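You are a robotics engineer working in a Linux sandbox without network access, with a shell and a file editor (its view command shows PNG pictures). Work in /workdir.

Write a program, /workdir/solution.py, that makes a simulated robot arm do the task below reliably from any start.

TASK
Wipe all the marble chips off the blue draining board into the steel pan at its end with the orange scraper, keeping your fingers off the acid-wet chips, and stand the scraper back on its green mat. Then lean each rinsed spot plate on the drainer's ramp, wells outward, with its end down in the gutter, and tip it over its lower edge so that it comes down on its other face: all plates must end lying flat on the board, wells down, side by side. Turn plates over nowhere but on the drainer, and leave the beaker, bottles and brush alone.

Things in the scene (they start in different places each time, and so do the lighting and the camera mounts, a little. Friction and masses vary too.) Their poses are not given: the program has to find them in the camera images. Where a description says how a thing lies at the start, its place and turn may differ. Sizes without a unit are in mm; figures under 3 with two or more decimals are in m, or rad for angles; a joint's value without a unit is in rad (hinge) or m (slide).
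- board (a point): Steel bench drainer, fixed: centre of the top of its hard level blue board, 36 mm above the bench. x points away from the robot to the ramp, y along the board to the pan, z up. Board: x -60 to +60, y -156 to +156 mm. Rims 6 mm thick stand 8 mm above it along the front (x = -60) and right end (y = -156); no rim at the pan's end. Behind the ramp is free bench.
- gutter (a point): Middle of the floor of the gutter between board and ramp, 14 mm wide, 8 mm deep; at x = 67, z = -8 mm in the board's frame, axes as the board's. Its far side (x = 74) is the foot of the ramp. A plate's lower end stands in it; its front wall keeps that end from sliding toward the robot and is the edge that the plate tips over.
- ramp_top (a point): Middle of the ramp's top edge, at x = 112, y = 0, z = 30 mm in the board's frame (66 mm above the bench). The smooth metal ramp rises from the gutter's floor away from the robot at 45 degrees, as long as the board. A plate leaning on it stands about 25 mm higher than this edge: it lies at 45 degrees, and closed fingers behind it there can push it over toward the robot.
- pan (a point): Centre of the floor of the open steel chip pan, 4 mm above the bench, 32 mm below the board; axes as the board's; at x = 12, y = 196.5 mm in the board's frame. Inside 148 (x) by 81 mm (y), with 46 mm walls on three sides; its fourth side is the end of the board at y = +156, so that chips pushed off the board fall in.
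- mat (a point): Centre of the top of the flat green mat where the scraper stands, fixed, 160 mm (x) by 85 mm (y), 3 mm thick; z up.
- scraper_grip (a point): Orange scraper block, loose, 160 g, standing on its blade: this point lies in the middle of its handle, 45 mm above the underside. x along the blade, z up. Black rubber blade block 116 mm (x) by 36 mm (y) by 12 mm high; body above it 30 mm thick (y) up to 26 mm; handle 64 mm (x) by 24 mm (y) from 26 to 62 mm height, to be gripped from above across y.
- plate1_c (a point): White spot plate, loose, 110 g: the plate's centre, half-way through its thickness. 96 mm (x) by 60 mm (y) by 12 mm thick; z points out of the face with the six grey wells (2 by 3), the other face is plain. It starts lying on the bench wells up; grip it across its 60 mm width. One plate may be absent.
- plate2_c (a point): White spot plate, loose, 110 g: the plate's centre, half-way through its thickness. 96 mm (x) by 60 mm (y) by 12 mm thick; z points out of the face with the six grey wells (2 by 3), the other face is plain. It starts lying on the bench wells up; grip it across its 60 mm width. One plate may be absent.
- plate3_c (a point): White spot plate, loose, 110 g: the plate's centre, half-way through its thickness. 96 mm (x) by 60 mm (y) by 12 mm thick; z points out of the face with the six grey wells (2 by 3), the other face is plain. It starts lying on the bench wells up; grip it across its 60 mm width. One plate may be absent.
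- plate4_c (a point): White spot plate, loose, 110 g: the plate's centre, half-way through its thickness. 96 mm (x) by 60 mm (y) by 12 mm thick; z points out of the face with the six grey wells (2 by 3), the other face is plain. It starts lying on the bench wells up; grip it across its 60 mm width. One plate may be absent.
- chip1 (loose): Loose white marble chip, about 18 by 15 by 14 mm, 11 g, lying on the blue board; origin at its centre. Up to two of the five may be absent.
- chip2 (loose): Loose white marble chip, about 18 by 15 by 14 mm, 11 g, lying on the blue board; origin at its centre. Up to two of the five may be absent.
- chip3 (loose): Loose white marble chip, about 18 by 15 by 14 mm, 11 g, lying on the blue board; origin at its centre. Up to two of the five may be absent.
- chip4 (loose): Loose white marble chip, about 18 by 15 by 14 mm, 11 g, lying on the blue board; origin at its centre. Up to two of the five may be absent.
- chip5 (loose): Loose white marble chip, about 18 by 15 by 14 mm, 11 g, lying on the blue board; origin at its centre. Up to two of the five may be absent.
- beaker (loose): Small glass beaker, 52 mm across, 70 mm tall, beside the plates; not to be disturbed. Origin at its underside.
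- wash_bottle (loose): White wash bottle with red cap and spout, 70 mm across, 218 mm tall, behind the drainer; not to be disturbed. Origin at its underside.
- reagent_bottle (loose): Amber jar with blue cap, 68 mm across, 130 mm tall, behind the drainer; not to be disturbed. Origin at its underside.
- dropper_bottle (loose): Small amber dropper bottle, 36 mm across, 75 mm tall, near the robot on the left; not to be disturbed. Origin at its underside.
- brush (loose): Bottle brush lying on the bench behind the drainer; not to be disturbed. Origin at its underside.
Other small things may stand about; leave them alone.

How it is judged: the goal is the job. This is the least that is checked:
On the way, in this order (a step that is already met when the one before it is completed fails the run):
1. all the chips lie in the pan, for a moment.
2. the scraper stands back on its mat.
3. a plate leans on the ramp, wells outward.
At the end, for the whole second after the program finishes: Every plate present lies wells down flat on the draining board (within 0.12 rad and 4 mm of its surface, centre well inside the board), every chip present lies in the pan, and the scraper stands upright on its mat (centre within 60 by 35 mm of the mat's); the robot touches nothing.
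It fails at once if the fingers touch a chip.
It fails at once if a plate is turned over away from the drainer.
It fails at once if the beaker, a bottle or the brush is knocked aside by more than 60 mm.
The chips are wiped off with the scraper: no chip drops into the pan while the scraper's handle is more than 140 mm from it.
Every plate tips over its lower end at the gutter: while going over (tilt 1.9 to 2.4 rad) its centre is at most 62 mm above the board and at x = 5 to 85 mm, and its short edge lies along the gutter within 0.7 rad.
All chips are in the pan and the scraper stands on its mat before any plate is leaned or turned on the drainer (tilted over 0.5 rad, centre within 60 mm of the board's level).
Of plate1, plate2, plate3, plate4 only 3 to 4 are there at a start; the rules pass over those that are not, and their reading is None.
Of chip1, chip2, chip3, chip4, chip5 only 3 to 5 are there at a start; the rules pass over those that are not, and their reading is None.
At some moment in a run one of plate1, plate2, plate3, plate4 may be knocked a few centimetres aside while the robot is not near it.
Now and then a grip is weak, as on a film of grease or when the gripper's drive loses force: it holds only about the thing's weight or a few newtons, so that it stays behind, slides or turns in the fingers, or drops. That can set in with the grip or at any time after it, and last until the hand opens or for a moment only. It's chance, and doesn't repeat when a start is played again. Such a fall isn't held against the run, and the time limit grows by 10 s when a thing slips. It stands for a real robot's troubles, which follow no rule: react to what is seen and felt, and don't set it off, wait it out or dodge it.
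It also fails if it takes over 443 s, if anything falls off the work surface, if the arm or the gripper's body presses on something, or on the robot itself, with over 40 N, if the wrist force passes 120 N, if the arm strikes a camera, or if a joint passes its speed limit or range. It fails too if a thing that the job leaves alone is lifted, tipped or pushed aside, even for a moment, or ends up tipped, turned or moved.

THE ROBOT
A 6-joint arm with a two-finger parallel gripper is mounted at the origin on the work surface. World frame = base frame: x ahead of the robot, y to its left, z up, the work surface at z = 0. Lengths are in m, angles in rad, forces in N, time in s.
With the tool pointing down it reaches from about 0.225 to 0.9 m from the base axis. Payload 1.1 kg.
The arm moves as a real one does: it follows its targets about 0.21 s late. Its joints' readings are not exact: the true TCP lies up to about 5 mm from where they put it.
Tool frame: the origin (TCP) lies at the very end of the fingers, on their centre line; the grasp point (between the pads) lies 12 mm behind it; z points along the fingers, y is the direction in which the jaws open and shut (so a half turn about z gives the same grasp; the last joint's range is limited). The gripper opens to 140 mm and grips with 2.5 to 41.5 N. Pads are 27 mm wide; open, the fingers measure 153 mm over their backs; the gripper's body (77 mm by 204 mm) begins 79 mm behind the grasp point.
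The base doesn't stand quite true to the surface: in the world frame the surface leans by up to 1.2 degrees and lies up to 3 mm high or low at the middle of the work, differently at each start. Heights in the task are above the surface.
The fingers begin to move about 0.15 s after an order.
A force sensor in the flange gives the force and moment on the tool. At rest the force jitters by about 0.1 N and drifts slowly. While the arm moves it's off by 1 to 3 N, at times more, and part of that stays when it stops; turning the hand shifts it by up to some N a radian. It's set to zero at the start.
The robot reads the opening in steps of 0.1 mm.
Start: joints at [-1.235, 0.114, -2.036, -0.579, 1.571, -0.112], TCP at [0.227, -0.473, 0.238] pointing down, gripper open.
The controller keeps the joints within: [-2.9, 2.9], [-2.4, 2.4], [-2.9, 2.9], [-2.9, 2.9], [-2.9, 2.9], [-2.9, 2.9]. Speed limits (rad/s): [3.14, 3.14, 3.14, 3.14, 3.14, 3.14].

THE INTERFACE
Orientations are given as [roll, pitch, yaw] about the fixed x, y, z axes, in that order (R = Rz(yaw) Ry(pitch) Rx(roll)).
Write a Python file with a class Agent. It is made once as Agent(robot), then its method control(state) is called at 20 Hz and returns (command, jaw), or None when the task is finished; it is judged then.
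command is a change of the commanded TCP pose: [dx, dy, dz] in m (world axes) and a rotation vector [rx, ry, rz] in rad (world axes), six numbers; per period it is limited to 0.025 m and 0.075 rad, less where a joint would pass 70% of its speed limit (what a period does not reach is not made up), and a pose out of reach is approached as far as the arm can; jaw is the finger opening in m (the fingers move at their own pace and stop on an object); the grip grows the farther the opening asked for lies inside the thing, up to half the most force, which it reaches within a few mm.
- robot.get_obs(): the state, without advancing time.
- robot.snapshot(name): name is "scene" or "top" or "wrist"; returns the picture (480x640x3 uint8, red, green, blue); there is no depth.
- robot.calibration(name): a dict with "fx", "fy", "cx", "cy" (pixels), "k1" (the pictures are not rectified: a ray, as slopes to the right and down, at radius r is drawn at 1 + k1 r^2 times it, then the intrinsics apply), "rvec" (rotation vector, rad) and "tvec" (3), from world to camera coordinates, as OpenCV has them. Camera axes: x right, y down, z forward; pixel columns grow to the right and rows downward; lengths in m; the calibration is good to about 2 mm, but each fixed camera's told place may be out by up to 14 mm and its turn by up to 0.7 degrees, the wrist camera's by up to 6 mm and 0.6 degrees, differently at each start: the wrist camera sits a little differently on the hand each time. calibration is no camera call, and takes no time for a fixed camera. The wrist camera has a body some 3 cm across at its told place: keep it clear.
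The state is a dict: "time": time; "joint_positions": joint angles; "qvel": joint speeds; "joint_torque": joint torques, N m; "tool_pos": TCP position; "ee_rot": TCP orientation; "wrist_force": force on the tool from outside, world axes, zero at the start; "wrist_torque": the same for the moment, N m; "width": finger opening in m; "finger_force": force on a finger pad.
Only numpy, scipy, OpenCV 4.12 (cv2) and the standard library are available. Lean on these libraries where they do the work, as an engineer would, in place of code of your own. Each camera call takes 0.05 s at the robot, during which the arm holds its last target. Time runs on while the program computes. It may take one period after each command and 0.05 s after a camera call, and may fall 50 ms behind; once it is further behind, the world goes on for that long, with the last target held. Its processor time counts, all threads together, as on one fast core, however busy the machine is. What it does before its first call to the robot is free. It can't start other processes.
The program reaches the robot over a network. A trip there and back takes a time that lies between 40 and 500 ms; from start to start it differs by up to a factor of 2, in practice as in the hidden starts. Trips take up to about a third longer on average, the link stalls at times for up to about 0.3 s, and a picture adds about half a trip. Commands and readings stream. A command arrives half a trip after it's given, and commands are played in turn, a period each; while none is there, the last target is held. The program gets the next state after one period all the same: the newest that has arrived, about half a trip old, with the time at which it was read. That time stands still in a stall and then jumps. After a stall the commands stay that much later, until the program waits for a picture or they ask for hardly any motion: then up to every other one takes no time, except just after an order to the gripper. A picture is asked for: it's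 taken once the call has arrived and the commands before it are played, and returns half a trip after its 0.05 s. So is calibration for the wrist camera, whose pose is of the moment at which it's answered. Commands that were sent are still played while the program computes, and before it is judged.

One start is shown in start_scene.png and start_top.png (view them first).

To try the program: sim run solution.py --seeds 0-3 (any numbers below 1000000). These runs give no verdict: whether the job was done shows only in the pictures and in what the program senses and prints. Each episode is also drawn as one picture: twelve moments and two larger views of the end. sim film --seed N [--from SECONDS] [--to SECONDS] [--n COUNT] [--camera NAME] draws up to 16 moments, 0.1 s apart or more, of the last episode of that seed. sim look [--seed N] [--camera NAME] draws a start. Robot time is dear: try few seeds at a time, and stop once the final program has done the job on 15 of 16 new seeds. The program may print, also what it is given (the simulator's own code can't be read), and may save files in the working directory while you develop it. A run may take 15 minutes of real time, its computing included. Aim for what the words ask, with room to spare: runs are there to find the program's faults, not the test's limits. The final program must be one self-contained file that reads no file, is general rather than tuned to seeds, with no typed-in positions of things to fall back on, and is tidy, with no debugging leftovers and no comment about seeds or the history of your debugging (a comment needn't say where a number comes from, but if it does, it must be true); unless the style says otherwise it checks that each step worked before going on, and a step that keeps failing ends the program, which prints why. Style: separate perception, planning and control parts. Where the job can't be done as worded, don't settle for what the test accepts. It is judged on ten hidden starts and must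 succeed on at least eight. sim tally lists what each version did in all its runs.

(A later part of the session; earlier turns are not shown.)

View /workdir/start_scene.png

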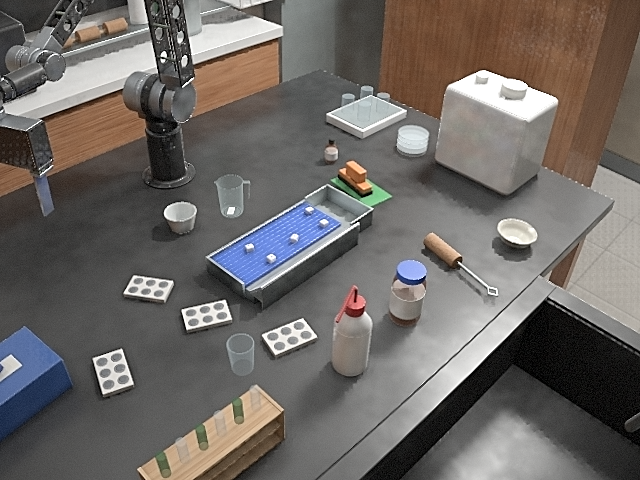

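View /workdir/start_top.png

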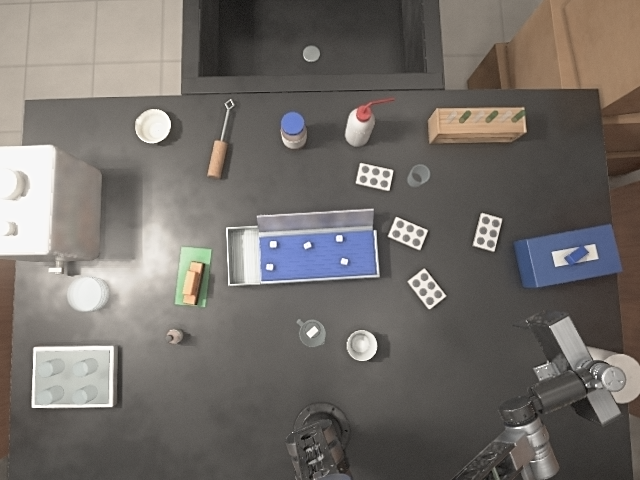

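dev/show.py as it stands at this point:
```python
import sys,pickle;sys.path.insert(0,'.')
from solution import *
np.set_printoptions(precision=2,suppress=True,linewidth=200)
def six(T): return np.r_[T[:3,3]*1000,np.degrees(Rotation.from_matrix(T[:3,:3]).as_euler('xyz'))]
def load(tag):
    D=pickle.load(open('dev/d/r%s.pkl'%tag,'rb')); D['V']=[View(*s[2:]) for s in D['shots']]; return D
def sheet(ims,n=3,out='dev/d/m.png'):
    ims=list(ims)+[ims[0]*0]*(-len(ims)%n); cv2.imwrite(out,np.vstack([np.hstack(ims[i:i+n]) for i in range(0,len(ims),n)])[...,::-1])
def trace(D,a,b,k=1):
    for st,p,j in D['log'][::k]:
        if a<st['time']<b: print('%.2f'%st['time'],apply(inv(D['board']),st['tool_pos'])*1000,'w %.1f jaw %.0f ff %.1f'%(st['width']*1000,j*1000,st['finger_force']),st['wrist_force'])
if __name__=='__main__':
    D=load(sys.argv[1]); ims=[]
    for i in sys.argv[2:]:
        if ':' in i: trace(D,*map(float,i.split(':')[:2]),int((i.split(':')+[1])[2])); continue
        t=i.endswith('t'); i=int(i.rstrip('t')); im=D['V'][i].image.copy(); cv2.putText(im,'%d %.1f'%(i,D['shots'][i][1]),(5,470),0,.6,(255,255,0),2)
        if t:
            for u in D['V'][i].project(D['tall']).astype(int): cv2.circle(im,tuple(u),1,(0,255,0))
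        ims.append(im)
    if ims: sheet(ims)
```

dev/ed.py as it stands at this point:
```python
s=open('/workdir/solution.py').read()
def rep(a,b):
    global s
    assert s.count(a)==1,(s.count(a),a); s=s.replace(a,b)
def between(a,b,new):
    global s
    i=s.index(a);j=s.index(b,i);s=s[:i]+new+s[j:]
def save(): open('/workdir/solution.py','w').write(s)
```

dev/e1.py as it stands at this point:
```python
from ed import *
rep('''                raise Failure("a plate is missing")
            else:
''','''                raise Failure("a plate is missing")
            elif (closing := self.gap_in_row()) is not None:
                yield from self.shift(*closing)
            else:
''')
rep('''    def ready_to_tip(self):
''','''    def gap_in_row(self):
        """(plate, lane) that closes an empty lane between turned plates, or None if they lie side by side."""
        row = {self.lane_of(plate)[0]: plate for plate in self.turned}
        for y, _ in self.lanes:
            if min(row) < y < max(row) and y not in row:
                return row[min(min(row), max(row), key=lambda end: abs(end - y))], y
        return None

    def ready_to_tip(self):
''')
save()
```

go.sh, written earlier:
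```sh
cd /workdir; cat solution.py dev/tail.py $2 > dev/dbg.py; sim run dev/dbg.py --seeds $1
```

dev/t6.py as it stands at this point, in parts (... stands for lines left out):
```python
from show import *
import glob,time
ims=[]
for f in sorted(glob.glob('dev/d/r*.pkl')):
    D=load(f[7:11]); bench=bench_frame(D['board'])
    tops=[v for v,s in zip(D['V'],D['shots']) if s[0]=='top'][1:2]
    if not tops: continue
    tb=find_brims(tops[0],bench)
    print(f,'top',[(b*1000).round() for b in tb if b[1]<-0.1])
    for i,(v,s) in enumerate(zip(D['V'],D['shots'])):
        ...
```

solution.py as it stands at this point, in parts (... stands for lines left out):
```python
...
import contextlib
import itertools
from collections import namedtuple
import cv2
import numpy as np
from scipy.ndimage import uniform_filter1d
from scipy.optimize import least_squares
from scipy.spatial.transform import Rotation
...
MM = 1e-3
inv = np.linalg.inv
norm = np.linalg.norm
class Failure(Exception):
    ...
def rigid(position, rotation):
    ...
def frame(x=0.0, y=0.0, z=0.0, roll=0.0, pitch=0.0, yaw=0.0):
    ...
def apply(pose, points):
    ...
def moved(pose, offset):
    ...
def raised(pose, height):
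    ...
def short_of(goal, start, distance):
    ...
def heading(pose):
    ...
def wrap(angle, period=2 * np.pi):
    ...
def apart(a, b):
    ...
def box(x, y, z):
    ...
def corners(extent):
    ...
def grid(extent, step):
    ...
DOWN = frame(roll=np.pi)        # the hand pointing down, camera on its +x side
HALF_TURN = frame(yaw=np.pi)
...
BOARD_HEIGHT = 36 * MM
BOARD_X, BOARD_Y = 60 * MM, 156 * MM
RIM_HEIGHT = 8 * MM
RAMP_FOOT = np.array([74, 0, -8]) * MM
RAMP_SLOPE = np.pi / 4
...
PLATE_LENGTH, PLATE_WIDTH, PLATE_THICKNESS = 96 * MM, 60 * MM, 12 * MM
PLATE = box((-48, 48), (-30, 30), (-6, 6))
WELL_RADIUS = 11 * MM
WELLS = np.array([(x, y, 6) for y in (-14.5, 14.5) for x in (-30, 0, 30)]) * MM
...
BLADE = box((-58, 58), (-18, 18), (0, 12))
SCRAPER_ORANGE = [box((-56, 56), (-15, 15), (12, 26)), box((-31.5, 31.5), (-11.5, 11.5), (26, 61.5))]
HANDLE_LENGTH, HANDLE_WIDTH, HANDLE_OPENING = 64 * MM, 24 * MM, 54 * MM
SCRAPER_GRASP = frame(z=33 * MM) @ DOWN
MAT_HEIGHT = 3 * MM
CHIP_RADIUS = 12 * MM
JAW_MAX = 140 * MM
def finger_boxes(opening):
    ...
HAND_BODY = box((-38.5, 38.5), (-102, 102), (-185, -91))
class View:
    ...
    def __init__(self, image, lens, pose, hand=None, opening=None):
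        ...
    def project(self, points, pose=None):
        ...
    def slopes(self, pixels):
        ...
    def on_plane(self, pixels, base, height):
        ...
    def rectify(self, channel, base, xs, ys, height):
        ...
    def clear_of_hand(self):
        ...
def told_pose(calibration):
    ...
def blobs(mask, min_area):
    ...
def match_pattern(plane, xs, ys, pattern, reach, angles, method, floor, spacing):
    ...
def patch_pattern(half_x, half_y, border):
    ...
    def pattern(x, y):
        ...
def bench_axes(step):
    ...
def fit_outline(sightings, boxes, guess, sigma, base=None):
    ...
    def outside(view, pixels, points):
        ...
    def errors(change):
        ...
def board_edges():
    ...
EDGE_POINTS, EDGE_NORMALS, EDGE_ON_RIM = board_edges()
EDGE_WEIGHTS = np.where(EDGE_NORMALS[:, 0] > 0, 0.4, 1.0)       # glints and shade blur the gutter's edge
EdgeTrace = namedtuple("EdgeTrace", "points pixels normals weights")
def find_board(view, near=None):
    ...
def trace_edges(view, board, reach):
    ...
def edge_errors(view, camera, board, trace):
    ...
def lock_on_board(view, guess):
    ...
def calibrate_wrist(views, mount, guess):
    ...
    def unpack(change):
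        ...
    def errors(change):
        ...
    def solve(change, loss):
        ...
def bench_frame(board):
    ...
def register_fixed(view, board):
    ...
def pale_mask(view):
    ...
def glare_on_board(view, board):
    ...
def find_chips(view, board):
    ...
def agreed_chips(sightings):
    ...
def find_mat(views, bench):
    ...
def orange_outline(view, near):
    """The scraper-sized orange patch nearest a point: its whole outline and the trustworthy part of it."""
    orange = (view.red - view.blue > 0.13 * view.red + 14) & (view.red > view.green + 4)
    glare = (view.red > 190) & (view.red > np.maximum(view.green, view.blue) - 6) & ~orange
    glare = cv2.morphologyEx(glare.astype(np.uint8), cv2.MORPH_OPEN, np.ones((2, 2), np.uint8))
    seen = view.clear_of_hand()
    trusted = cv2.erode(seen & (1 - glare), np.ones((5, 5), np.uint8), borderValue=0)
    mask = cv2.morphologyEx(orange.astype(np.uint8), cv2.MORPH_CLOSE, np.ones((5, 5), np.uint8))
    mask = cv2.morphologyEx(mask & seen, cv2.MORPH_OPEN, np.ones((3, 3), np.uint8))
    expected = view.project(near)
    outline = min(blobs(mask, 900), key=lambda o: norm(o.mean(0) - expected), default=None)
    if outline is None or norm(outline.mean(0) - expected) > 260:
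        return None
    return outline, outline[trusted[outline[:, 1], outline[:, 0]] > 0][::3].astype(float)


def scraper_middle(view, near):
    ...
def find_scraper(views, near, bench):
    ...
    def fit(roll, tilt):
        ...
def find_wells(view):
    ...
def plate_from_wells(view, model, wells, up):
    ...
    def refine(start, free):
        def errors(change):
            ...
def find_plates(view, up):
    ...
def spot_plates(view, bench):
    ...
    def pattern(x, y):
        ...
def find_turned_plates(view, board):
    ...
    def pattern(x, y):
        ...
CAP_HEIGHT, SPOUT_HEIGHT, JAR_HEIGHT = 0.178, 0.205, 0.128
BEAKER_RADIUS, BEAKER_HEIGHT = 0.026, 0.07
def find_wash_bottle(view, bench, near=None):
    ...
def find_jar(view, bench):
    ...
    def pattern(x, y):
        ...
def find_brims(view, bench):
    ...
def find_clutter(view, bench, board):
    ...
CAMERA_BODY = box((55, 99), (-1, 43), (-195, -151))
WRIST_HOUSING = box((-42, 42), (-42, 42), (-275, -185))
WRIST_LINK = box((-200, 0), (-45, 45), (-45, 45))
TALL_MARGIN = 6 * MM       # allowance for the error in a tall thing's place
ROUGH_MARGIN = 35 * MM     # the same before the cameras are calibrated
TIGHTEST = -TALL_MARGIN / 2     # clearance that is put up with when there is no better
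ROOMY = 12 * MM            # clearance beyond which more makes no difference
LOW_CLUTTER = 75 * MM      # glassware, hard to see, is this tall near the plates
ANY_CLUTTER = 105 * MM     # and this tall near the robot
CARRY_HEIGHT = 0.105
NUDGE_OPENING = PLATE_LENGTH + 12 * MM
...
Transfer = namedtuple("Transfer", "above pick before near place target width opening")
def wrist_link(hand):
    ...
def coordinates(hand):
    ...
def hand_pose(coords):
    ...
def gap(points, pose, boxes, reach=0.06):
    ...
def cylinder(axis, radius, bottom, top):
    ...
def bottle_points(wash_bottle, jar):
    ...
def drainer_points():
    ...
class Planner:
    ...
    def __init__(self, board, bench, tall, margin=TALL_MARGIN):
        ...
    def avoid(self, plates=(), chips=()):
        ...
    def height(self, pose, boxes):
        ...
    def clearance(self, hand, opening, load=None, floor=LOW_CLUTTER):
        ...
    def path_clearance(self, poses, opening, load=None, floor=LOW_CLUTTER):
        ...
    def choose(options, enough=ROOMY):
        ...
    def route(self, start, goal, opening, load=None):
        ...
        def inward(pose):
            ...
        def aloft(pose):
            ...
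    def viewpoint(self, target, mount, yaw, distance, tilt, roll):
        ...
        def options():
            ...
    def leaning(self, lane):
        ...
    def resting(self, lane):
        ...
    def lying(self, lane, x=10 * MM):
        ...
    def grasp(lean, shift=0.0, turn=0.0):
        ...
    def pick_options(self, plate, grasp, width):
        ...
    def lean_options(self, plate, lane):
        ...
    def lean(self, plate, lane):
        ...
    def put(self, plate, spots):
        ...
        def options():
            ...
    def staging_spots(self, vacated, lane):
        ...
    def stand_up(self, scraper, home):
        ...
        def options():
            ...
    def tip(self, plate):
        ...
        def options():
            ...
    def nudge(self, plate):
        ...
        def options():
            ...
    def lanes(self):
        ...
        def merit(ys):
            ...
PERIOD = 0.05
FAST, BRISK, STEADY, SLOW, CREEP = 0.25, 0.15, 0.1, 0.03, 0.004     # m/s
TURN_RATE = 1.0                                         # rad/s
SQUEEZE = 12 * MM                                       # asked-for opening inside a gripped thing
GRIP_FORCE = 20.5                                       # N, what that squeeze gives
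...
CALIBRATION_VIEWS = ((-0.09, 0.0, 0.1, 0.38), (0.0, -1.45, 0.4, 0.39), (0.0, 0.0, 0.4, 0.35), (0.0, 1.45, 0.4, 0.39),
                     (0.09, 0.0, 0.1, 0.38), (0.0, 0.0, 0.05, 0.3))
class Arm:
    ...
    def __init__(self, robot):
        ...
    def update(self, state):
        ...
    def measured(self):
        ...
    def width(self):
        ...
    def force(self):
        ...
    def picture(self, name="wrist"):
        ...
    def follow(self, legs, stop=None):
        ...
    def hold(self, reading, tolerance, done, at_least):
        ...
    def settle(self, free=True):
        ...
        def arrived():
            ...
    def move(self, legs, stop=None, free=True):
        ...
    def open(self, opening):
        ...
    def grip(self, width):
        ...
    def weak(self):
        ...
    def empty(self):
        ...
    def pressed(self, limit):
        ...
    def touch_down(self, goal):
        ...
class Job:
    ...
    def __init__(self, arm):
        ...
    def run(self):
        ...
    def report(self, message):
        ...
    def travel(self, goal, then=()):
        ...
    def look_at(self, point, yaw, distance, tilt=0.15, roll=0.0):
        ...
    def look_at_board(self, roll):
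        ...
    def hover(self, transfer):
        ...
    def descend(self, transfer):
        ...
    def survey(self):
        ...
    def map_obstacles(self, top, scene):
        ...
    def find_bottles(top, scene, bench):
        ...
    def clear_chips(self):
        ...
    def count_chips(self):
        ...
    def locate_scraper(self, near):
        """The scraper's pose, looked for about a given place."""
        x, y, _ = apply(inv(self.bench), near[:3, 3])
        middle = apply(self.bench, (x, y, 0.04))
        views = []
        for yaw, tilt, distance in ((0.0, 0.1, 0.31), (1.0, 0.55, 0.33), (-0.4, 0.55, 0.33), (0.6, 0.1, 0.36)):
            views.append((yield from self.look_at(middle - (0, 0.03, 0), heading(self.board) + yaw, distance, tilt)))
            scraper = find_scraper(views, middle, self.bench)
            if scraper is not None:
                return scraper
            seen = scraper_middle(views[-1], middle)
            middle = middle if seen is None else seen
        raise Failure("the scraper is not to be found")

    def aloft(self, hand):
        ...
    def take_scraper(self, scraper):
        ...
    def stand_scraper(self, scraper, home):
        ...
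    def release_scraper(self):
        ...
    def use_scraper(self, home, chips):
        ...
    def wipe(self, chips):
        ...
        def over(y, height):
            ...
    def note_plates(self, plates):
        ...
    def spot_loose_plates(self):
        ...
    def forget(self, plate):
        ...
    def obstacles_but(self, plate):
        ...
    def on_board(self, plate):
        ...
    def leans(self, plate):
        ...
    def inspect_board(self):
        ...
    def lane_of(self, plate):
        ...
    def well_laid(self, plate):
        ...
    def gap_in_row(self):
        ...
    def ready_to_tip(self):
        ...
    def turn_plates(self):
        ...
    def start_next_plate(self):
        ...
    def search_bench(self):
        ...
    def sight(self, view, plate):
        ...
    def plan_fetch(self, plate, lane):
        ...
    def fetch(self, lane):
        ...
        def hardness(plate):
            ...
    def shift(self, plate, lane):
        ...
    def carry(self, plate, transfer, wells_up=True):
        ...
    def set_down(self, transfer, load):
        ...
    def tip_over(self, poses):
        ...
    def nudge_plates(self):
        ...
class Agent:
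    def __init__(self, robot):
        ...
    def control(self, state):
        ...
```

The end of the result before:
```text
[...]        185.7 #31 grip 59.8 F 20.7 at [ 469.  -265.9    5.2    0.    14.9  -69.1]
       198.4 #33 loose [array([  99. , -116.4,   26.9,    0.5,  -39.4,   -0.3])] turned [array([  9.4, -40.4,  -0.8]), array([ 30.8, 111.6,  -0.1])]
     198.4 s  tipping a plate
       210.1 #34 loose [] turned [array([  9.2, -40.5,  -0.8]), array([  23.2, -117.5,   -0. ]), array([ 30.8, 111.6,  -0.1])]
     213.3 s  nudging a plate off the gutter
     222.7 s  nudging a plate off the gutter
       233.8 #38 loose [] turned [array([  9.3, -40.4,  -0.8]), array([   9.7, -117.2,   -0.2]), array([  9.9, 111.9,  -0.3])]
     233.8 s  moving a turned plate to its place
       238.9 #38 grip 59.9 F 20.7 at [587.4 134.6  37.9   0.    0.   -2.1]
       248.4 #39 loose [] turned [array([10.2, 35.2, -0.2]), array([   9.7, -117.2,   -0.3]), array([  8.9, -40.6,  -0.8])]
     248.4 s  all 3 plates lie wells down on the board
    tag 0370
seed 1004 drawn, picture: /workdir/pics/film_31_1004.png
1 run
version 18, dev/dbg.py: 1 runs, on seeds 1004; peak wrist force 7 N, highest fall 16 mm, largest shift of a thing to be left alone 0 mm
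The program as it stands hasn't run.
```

```bash
cd /workdir; awk 'length>120{print FNR}' solution.py; python -m pyflakes solution.py 2>&1 | head -3; python - <<'E'
import re
s=open('solution.py').read()
names=set(re.findall(r'def (\w+)',s))|set(re.findall(r'\b([A-Z][A-Z_]{2,})\b',s))
print([n for n in names if len(re.findall(r'\b'+n+r'\b',s))<2])
E
sim run solution.py --seeds 2000-2007 | tee dev/b2.txt; sim tally | tail -1
```

```text
['MORPH_GRADIENT', 'MORPH_TOPHAT', 'RETR_LIST', 'RETR_CCOMP', 'INTER_NEAREST', 'RETR_EXTERNAL', 'BORDER_REPLICATE', 'SOLVEPNP_IPPE']
seed 2000: ran (49.06 s, 2.12 s of it while the program computed)
  peaks (forces smoothed over 0.04 s; joint_speed as a share of its limit): {'wrist_N': 0.85, 'joint_speed': 0.46}
  printed:
      47.2 s  stopping: the scraper is not to be found
seed 2001: ran (210.63 s, 2.52 s of it while the program computed)
  peaks (forces smoothed over 0.04 s; joint_speed as a share of its limit): {'wrist_N': 2.95, 'joint_speed': 0.53}
  printed:
      42.3 s  wiping 5 chips
      85.9 s  the chips are in the pan and the scraper is on its mat
      85.9 s  3 plates on the bench
     109.0 s  tipping a plate
     138.7 s  tipping a plate
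     169.8 s  tipping a plate
     183.8 s  nudging a plate off the gutter
     192.8 s  nudging a plate off the gutter
     199.5 s  nudging a plate off the gutter
     209.2 s  all 3 plates lie wells down on the board
seed 2002: ran (251.8 s, 2.62 s of it while the program computed)
  peaks (forces smoothed over 0.04 s; joint_speed as a share of its limit): {'wrist_N': 31.14, 'joint_speed': 0.57}
  printed:
      43.5 s  wiping 3 chips
      88.3 s  the chips are in the pan and the scraper is on its mat
      88.3 s  4 plates on the bench
     110.0 s  tipping a plate
     140.0 s  tipping a plate
     171.5 s  tipping a plate
     203.2 s  tipping a plate
     217.6 s  nudging a plate off the gutter
     226.9 s  nudging a plate off the gutter
     233.6 s  nudging a plate off the gutter
     240.4 s  nudging a plate off the gutter
     250.3 s  all 4 plates lie wells down on the board
seed 2003: ran (213.24 s, 4.39 s of it while the program computed)
  peaks (forces smoothed over 0.04 s; joint_speed as a share of its limit): {'wrist_N': 17.69, 'joint_speed': 0.53}
  printed:
      44.8 s  wiping 4 chips
      46.7 s  the scraper has slipped out
      68.3 s  wiping 4 chips
     110.5 s  the chips are in the pan and the scraper is on its mat
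     110.5 s  3 plates on the bench
     130.5 s  tipping a plate
     161.6 s  tipping a plate
     193.3 s  tipping a plate
     211.8 s  all 3 plates lie wells down on the board
seed 2004: ran (268.6 s, 3.89 s of it while the program computed)
  peaks (forces smoothed over 0.04 s; joint_speed as a share of its limit): {'wrist_N': 14.92, 'joint_speed': 0.58}
  printed:
      22.1 s  the scene camera keeps its told pose
      46.2 s  wiping 3 chips
      81.7 s  the chips are in the pan and the scraper is on its mat
      81.7 s  4 plates on the bench
     103.6 s  tipping a plate
     140.0 s  tipping a plate
     171.9 s  tipping a plate
     225.5 s  tipping a plate
     240.4 s  nudging a plate off the gutter
     249.9 s  nudging a plate off the gutter
     256.8 s  nudging a plate off the gutter
     267.1 s  all 4 plates lie wells down on the board
seed 2005: ran (212.42 s, 2.33 s of it while the program computed)
  peaks (forces smoothed over 0.04 s; joint_speed as a share of its limit): {'wrist_N': 28.98, 'joint_speed': 0.58}
  printed:
      45.7 s  wiping 5 chips
      84.9 s  the chips are in the pan and the scraper is on its mat
      84.9 s  3 plates on the bench
     106.2 s  tipping a plate
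     137.5 s  tipping a plate
     169.3 s  tipping a plate
     184.2 s  nudging a plate off the gutter
     193.7 s  nudging a plate off the gutter
     200.7 s  nudging a plate off the gutter
     211.0 s  all 3 plates lie wells down on the board
seed 2006: ran (191.91 s, 2.13 s of it while the program computed)
  peaks (forces smoothed over 0.04 s; joint_speed as a share of its limit): {'wrist_N': 31.77, 'joint_speed': 0.54}
  printed:
      41.7 s  wiping 5 chips
      78.4 s  the chips are in the pan and the scraper is on its mat
      78.4 s  3 plates on the bench
      98.0 s  tipping a plate
     127.1 s  tipping a plate
     157.4 s  tipping a plate
     171.4 s  nudging a plate off the gutter
     180.5 s  nudging a plate off the gutter
     190.4 s  all 3 plates lie wells down on the board
seed 2007: ran (247.91 s, 3.98 s of it while the program computed)
  peaks (forces smoothed over 0.04 s; joint_speed as a share of its limit): {'wrist_N': 18.63, 'joint_speed': 0.53}
  printed:
      44.8 s  wiping 5 chips
      83.1 s  the chips are in the pan and the scraper is on its mat
      83.1 s  4 plates on the bench
     104.8 s  tipping a plate
     136.3 s  tipping a plate
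     157.0 s  a plate has slipped
     186.1 s  tipping a plate
     218.7 s  tipping a plate
     233.5 s  nudging a plate off the gutter
     246.4 s  all 4 plates lie wells down on the board
seed 2000 drawn, picture: /workdir/pics/film_39_2000.png
seed 2001 drawn, picture: /workdir/pics/film_39_2001.png
seed 2002 drawn, picture: /workdir/pics/film_39_2002.png
seed 2003 drawn, picture: /workdir/pics/film_39_2003.png
seed 2004 drawn, picture: /workdir/pics/film_39_2004.png
seed 2005 drawn, picture: /workdir/pics/film_39_2005.png
seed 2006 drawn, picture: /workdir/pics/film_39_2006.png
seed 2007 drawn, picture: /workdir/pics/film_39_2007.png
8 run
version 19, solution.py as it stands: 8 runs, on seeds 2000-2007; peak wrist force 32 N, highest fall 20 mm, largest shift of a thing to be left alone 0 mm
```

```bash
cd /workdir; cat > dev/p1.py <<'E'

def run(self):
    yield from self.survey()
    yield from self.count_chips()
    print(six(self.mat))
    yield from self.locate_scraper(self.mat)
Job.run=run
E
bash dev/go.sh 2000 dev/p1.py | tee dev/o1.txt; T=$(grep -o 'tag [0-9]*' dev/o1.txt | cut -c5-); python dev/show.py $T 0 1 12 13 14 15
```

View /workdir/dev/d/m.png

```text
seed 2000: ran (48.49 s, 1.97 s of it while the program computed)
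  peaks (forces smoothed over 0.04 s; joint_speed as a share of its limit): {'wrist_N': 0.85, 'joint_speed': 0.46}
  printed:
       25.3 #8 board [515.3 129.4  35.3  -1.1   0.4  -0.2] mount [ 0.8 -3.7  0.9 -0.5 -0.1  0.3] lanes [(112, True), (36, True), (-40, True), (-116, True)]
       33.5 #11 chips [array([ 37., -73.]), array([  3., 125.]), array([-15., -46.]), array([-35.,  27.]), array([31., 24.])] rolls [0.0, 0.33, -0.33]
    [396.  478.4  -3.5  -1.1   0.4  -0. ]
      46.5 s  stopping: the scraper is not to be found
    tag 3220
seed 2000 drawn, picture: /workdir/pics/film_40_2000.png
1 run
```

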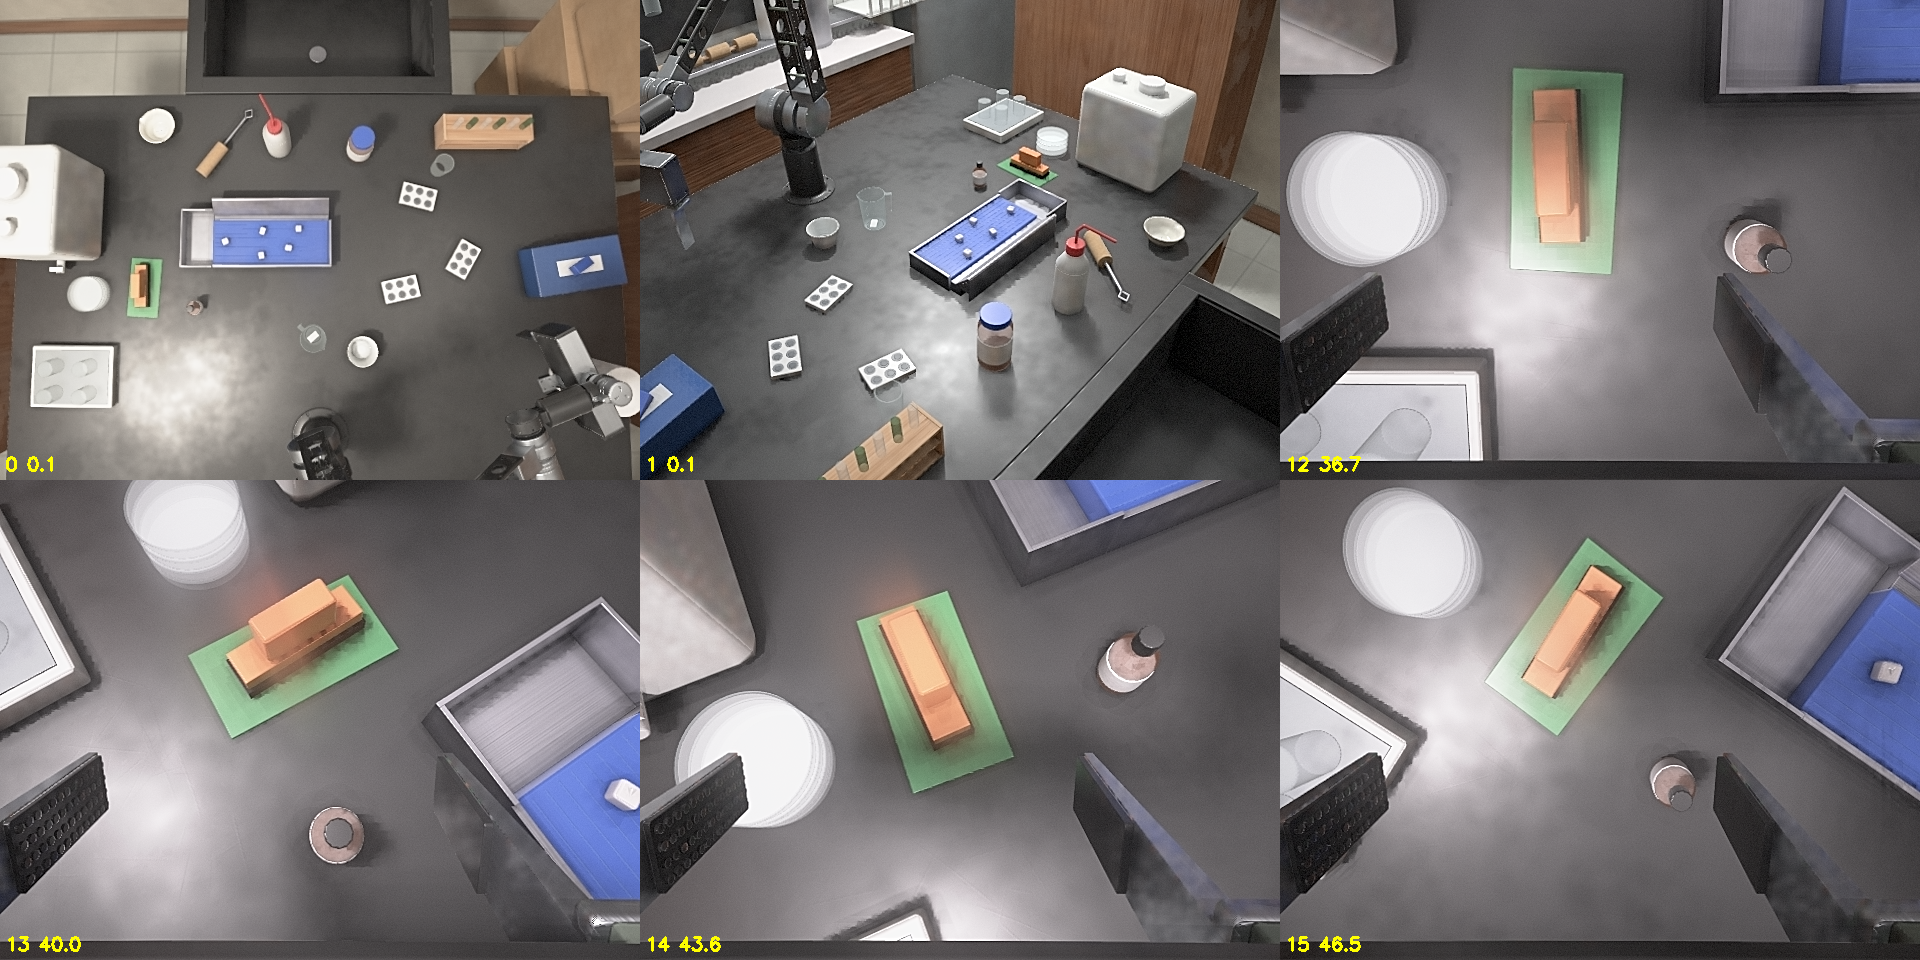

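```bash
cd /workdir; cat > dev/t8.py <<'E'
from show import *
D=load('3220');V=D['V'];bench=bench_frame(D['board']);near=np.array([.396,.478,.035])
ims=[];ch=[]
for v in V[12:16]:
    o,t=orange_outline(v,near);im=v.image.copy()
    for u in t.astype(int): im[u[1],u[0]]=(0,0,255)
    c=o.mean(0).astype(int);sl=np.s_[max(c[1]-110,0):max(c[1]-110,0)+220,c[0]-110:c[0]+110]
    ims.append(cv2.resize(im[sl],(480,480),interpolation=0))
    ch.append(cv2.resize(cv2.applyColorMap(np.clip((v.red-v.blue)[sl]*2,0,255).astype(np.uint8),cv2.COLORMAP_TURBO)[...,::-1],(480,480),interpolation=0))
sheet(ims+ch,4)
E
python dev/t8.py
```

View /workdir/dev/d/m.png

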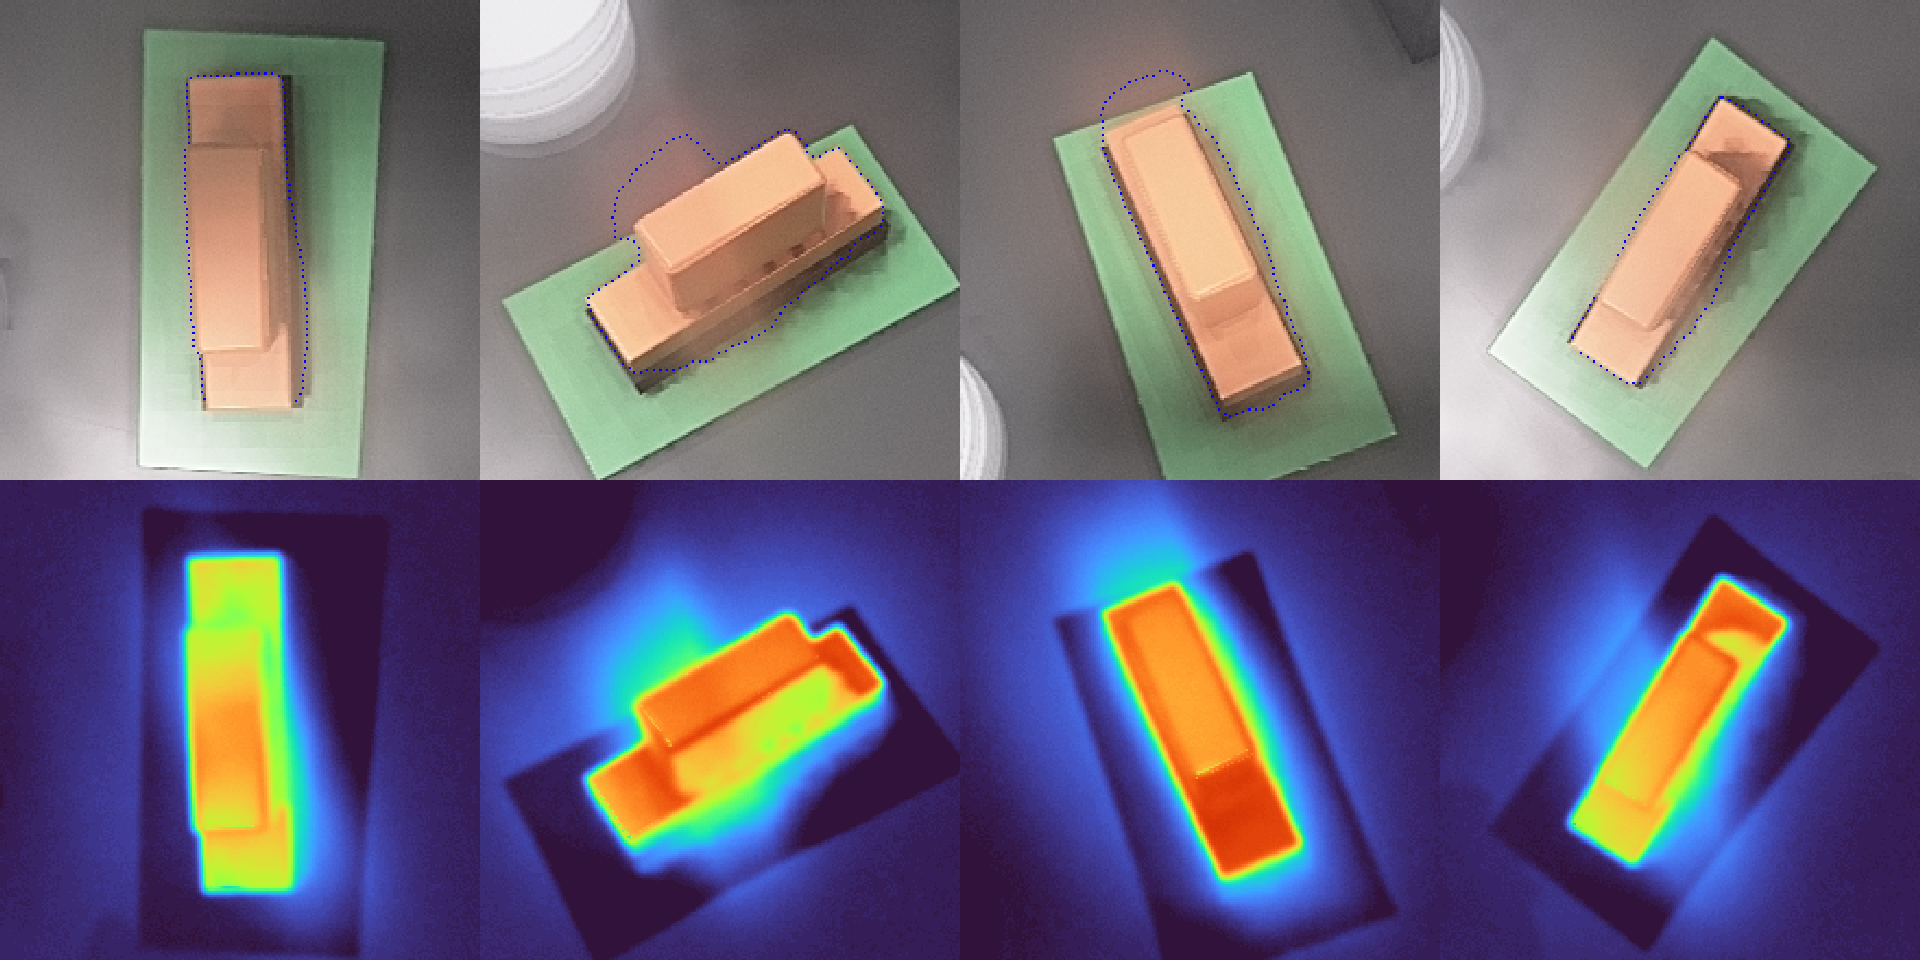

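```bash
cd /workdir/dev; cp ../solution.py v19.py; cat > e1.py <<'E'
from ed import *
rep('''    trusted = cv2.erode(seen & (1 - glare), np.ones((5, 5), np.uint8), borderValue=0)
''','''    trusted = cv2.erode(seen & (1 - glare), np.ones((5, 5), np.uint8), borderValue=0)
    trusted &= cv2.morphologyEx(view.red - view.blue, cv2.MORPH_GRADIENT, np.ones((5, 5))) > 25    # a glow is soft
''')
save()
E
python e1.py; cd ..; cat > dev/t9.py <<'E'
from show import *
import glob,solution as N,v19 as O
def wrapfit(M):
    f=M.fit_outline; E=[]
    def g(*a):
        r=f(*a); E.append(round(r[1],2)); return r
    M.fit_outline=g; return E
EN,EO=wrapfit(N),wrapfit(O)
for f in sorted(glob.glob('dev/d/r*.pkl')):
    D=load(f[7:11]); bench=bench_frame(D['board']); V=D['V']
    groups=[];prev=-9
    for i,v in enumerate(V):
        if i<9 or v.hand is None or v.opening<.13: continue
        near=v.on_plane((320,160),frame(),0.04)[0]
        loc=apply(inv(D['board']),near)
        if abs(loc[1])<0.06 and abs(loc[0]-.04)<.06: continue
        p=O.orange_outline(v,near)
        if p is None or norm(p[0].mean(0)-(320,160))>130: continue
        if i!=prev+1: groups.append([])
        groups[-1].append(i);prev=i
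    for g in groups:
        near=O.scraper_middle(V[g[0]],V[g[0]].on_plane((320,160),frame(),0.04)[0])
        for n in range(2,min(len(g),4)+1):
            vs=[V[i] for i in g[:n]];EN.clear();EO.clear()
            a,b=O.find_scraper(vs,near,bench),N.find_scraper(vs,near,bench)
            s=lambda p:None if p is None else six(inv(bench)@p).round(1)
            print(f[7:11],g[:n],s(a),min(EO,default=0),'|',s(b),min(EN,default=0),[(len(O.orange_outline(v,near)[1]),len(N.orange_outline(v,near)[1])) for v in vs])
E
python dev/t9.py
```

```text
0370 [12, 13] [510.5 438.    5.    0.    0.   -2.1] 0.65 | [510.5 438.    5.    0.    0.   -2.1] 0.65 [(125, 125), (110, 110)]
0370 [12, 13, 14] [511.  437.8   5.3   0.    0.   -2.2] 0.76 | [511.  437.8   5.3   0.    0.   -2.2] 0.76 [(125, 125), (110, 110), (128, 128)]
0370 [12, 13, 14, 15] [510.9 437.9   5.1   0.    0.   -2.2] 0.71 | [510.9 437.9   5.1   0.    0.   -2.2] 0.71 [(125, 125), (110, 110), (128, 128), (111, 111)]
1874 [12, 13] [464.5 321.8   4.6   0.    0.   -4.6] 0.67 | [464.5 321.8   4.6   0.    0.   -4.6] 0.67 [(130, 130), (113, 113)]
1874 [16, 17] [464.9 322.    4.3   0.    0.   -4.8] 0.62 | [464.9 322.    4.3   0.    0.   -4.8] 0.62 [(128, 128), (113, 113)]
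2072 [12, 13] [408.1 392.9   4.1   0.    0.  -11.2] 0.49 | [408.1 392.9   4.1   0.    0.  -11.2] 0.49 [(121, 121), (118, 118)]
2072 [12, 13, 14] None 35.26 | None 35.26 [(121, 121), (118, 118), (137, 137)]
2072 [12, 13, 14, 15] None 39.06 | None 39.06 [(121, 121), (118, 118), (137, 137), (113, 113)]
2072 [19, 20] [408.  393.9   3.9   0.    0.  -12.7] 0.49 | [408.  393.9   3.9   0.    0.  -12.7] 0.49 [(124, 124), (118, 118)]
2072 [26, 27] [408.4 392.9   3.9   0.    0.  -11.6] 0.51 | [408.4 392.9   3.9   0.    0.  -11.6] 0.51 [(121, 121), (117, 117)]
3220 [12, 13] None 3.72 | [400.7 479.7   5.1   0.    0.    0.9] 0.64 [(114, 80), (125, 57)]
3220 [12, 13, 14] None 4.32 | [401.  480.2   4.    0.    0.    1. ] 1.35 [(114, 80), (125, 57), (123, 59)]
3220 [12, 13, 14, 15] None 3.86 | [401.4 480.3   3.8   0.    0.    0.8] 1.35 [(114, 80), (125, 57), (123, 59), (91, 65)]
3528 [12, 13] [472.2 469.9   5.9   0.    0.  -13.1] 0.69 | [472.7 470.8   4.4   0.    0.  -13.1] 0.73 [(122, 93), (96, 66)]
3528 [16, 17] [472.6 468.1   5.9   0.    0.  -13.2] 0.79 | [472.9 469.1   4.5   0.    0.  -13.1] 0.84 [(118, 92), (96, 63)]
5752 [12, 13] [468.  474.9   5.4   0.    0.   -2.8] 0.57 | [468.  474.9   5.4   0.    0.   -2.8] 0.57 [(128, 128), (109, 109)]
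5752 [16, 17] [468.5 475.3   5.1   0.    0.   -3.3] 0.56 | [468.5 475.3   5.1   0.    0.   -3.3] 0.56 [(125, 125), (110, 110)]
6613 [12, 13] [444.3 406.8   2.3   0.    0.    9.3] 0.59 | [444.3 406.8   2.3   0.    0.    9.3] 0.59 [(129, 129), (70, 70)]
6613 [12, 13, 14] [444.6 407.    2.3   0.    0.    9.2] 0.69 | [444.6 407.    2.3   0.    0.    9.2] 0.69 [(129, 129), (70, 70), (128, 128)]
6613 [12, 13, 14, 15] [444.5 407.    2.4   0.    0.    9.2] 0.66 | [444.5 407.    2.4   0.    0.    9.2] 0.66 [(129, 129), (70, 70), (128, 128), (67, 67)]
6711 [12, 13] [413.4 515.2   2.8   0.    0.    9.2] 0.53 | [413.4 515.2   2.8   0.    0.    9.2] 0.53 [(123, 123), (98, 98)]
6711 [16, 17] [414.3 515.7   3.2   0.    0.    8.7] 0.59 | [414.3 515.7   3.2   0.    0.    8.7] 0.59 [(124, 124), (96, 96)]
6712 [12, 13] [416.2 445.1   5.8   0.    0.    1.2] 0.71 | [416.2 445.1   5.8   0.    0.    1.2] 0.71 [(128, 128), (113, 113)]
6712 [19, 20] [414.7 442.3   4.9  -0.    0.    0.4] 0.74 | [414.7 442.3   4.9  -0.    0.    0.4] 0.74 [(128, 128), (114, 114)]
6712 [28, 29] [416.5 444.9   5.6   0.    0.    0.9] 0.73 | [416.5 444.9   5.6   0.    0.    0.9] 0.73 [(128, 128), (113, 113)]
6712 [37, 38] [416.9 444.7   5.7  -0.    0.    0.9] 0.73 | [416.9 444.7   5.7  -0.    0.    0.9] 0.73 [(128, 128), (113, 113)]
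7779 [12, 13] [463.7 460.8   3.9   0.    0.    2.6] 0.6 | [463.7 460.8   3.9   0.    0.    2.6] 0.6 [(125, 125), (105, 105)]
7779 [16, 17] [464.4 460.9   4.3   0.    0.    2.1] 0.62 | [464.4 460.9   4.3   0.    0.    2.1] 0.62 [(127, 127), (106, 106)]
9168 [12, 13] [583.  413.4   3.7   0.    0.    4.9] 0.7 | [583.  413.4   3.7   0.    0.    4.9] 0.7 [(128, 128), (104, 104)]
9168 [12, 13, 14] [583.5 413.5   3.5   0.    0.    4.8] 0.67 | [583.5 413.5   3.5   0.    0.    4.8] 0.67 [(128, 128), (104, 104), (127, 127)]
9168 [12, 13, 14, 15] [583.3 413.6   3.6   0.    0.    4.7] 0.71 | [583.3 413.6   3.6   0.    0.    4.7] 0.71 [(128, 128), (104, 104), (127, 127), (104, 104)]
```

```bash
cd /workdir/dev; cat > e1.py <<'E'
from ed import *
rep('''            scraper = find_scraper(views, middle, self.bench)
            if scraper is not None:
''','''            scraper = find_scraper(views, middle, self.bench)
            if scraper is None and len(views) > 2:      # an earlier view may be a misleading one
                scraper = find_scraper(views[-2:], middle, self.bench)
            if scraper is not None:
''')
save()
E
python e1.py; cd ..; cat > dev/ends.py <<'E'
import cv2,numpy as np,sys,glob,os
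ims=[]
for s in sys.argv[1:]:
    f=max(glob.glob('pics/film_*_%s.png'%s),key=os.path.getmtime); im=cv2.imread(f)
    im=np.hstack([cv2.resize(im[675:],(800,300),interpolation=cv2.INTER_AREA)[:,:400],cv2.resize(im[675:],(800,300),interpolation=cv2.INTER_AREA)[:,400:]])
    cv2.putText(im,s,(5,290),0,.8,(0,255,255),2); ims.append(im)
ims+=[ims[0]*0]*(len(ims)%2)
cv2.imwrite('dev/d/m.png',np.vstack([np.hstack(ims[i:i+2]) for i in range(0,len(ims),2)]))
E
sim run solution.py --seeds 2000 | grep -v drawn; sim run solution.py --seeds 3000-3007 | tee dev/b3.txt | grep -v -e drawn -e tipping -e nudging; sim tally | tail -1; python dev/ends.py 2000 300{0..7}
```

View /workdir/dev/d/m.png

```text
seed 2000: ran (194.13 s, 2.27 s of it while the program computed)
  peaks (forces smoothed over 0.04 s; joint_speed as a share of its limit): {'wrist_N': 24.08, 'joint_speed': 0.55}
  printed:
      44.6 s  wiping 5 chips
      83.0 s  the chips are in the pan and the scraper is on its mat
      83.0 s  3 plates on the bench
     103.9 s  tipping a plate
     142.6 s  tipping a plate
     174.0 s  tipping a plate
     192.7 s  all 3 plates lie wells down on the board
1 run
seed 3000: ran (236.81 s, 3.67 s of it while the program computed)
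  peaks (forces smoothed over 0.04 s; joint_speed as a share of its limit): {'wrist_N': 24.57, 'joint_speed': 0.54}
  printed:
      44.0 s  the grip on the scraper is weak
      56.5 s  wiping 5 chips
     100.4 s  the chips are in the pan and the scraper is on its mat
     100.4 s  3 plates on the bench
     112.5 s  a plate has slipped
     235.3 s  all 3 plates lie wells down on the board
seed 3001: ran (254.32 s, 3.01 s of it while the program computed)
  peaks (forces smoothed over 0.04 s; joint_speed as a share of its limit): {'wrist_N': 24.11, 'joint_speed': 0.55}
  printed:
      46.9 s  wiping 4 chips
      95.2 s  the chips are in the pan and the scraper is on its mat
      95.2 s  4 plates on the bench
     252.8 s  all 4 plates lie wells down on the board
seed 3002: ran (214.84 s, 2.98 s of it while the program computed)
  peaks (forces smoothed over 0.04 s; joint_speed as a share of its limit): {'wrist_N': 23.62, 'joint_speed': 0.54}
  printed:
      43.6 s  wiping 3 chips
      81.4 s  the chips are in the pan and the scraper is on its mat
      81.4 s  4 plates on the bench
     213.3 s  all 4 plates lie wells down on the board
seed 3003: ran (260.16 s, 4.26 s of it while the program computed)
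  peaks (forces smoothed over 0.04 s; joint_speed as a share of its limit): {'wrist_N': 19.84, 'joint_speed': 0.56}
  printed:
      42.2 s  wiping 4 chips
      87.5 s  the chips are in the pan and the scraper is on its mat
      87.5 s  3 plates on the bench
     100.5 s  a plate has slipped
     149.0 s  a plate has slipped
     258.7 s  all 3 plates lie wells down on the board
seed 3004: ran (213.87 s, 3.86 s of it while the program computed)
  peaks (forces smoothed over 0.04 s; joint_speed as a share of its limit): {'wrist_N': 20.0, 'joint_speed': 0.54}
  printed:
      46.5 s  wiping 3 chips
      85.8 s  the chips are in the pan and the scraper is on its mat
      85.8 s  3 plates on the bench
      96.0 s  a plate has slipped
     212.4 s  all 3 plates lie wells down on the board
seed 3005: ran (226.5 s, 2.52 s of it while the program computed)
  peaks (forces smoothed over 0.04 s; joint_speed as a share of its limit): {'wrist_N': 27.02, 'joint_speed': 0.58}
  printed:
      46.6 s  wiping 5 chips
      86.2 s  the chips are in the pan and the scraper is on its mat
      86.2 s  3 plates on the bench
      97.1 s  a plate has slipped
     225.0 s  all 3 plates lie wells down on the board
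seed 3006: ran (259.98 s, 3.83 s of it while the program computed)
  peaks (forces smoothed over 0.04 s; joint_speed as a share of its limit): {'wrist_N': 24.69, 'joint_speed': 0.56}
  printed:
      42.6 s  wiping 5 chips
      44.7 s  the scraper has slipped out
      65.5 s  wiping 5 chips
      67.6 s  the scraper has slipped out
      88.4 s  wiping 5 chips
     126.4 s  the chips are in the pan and the scraper is on its mat
     126.4 s  3 plates on the bench
     258.6 s  all 3 plates lie wells down on the board
seed 3007: ran (278.19 s, 3.27 s of it while the program computed)
  peaks (forces smoothed over 0.04 s; joint_speed as a share of its limit): {'wrist_N': 22.37, 'joint_speed': 0.57}
  printed:
      46.0 s  wiping 3 chips
      90.4 s  the chips are in the pan and the scraper is on its mat
      90.4 s  4 plates on the bench
     195.5 s  a plate has slipped
     214.8 s  a plate has slipped
     276.7 s  all 4 plates lie wells down on the board
8 run
version 21, solution.py as it stands: 9 runs, on seeds 2000,3000-3007; peak wrist force 27 N, highest fall 41 mm, largest shift of a thing to be left alone 25 mm
```

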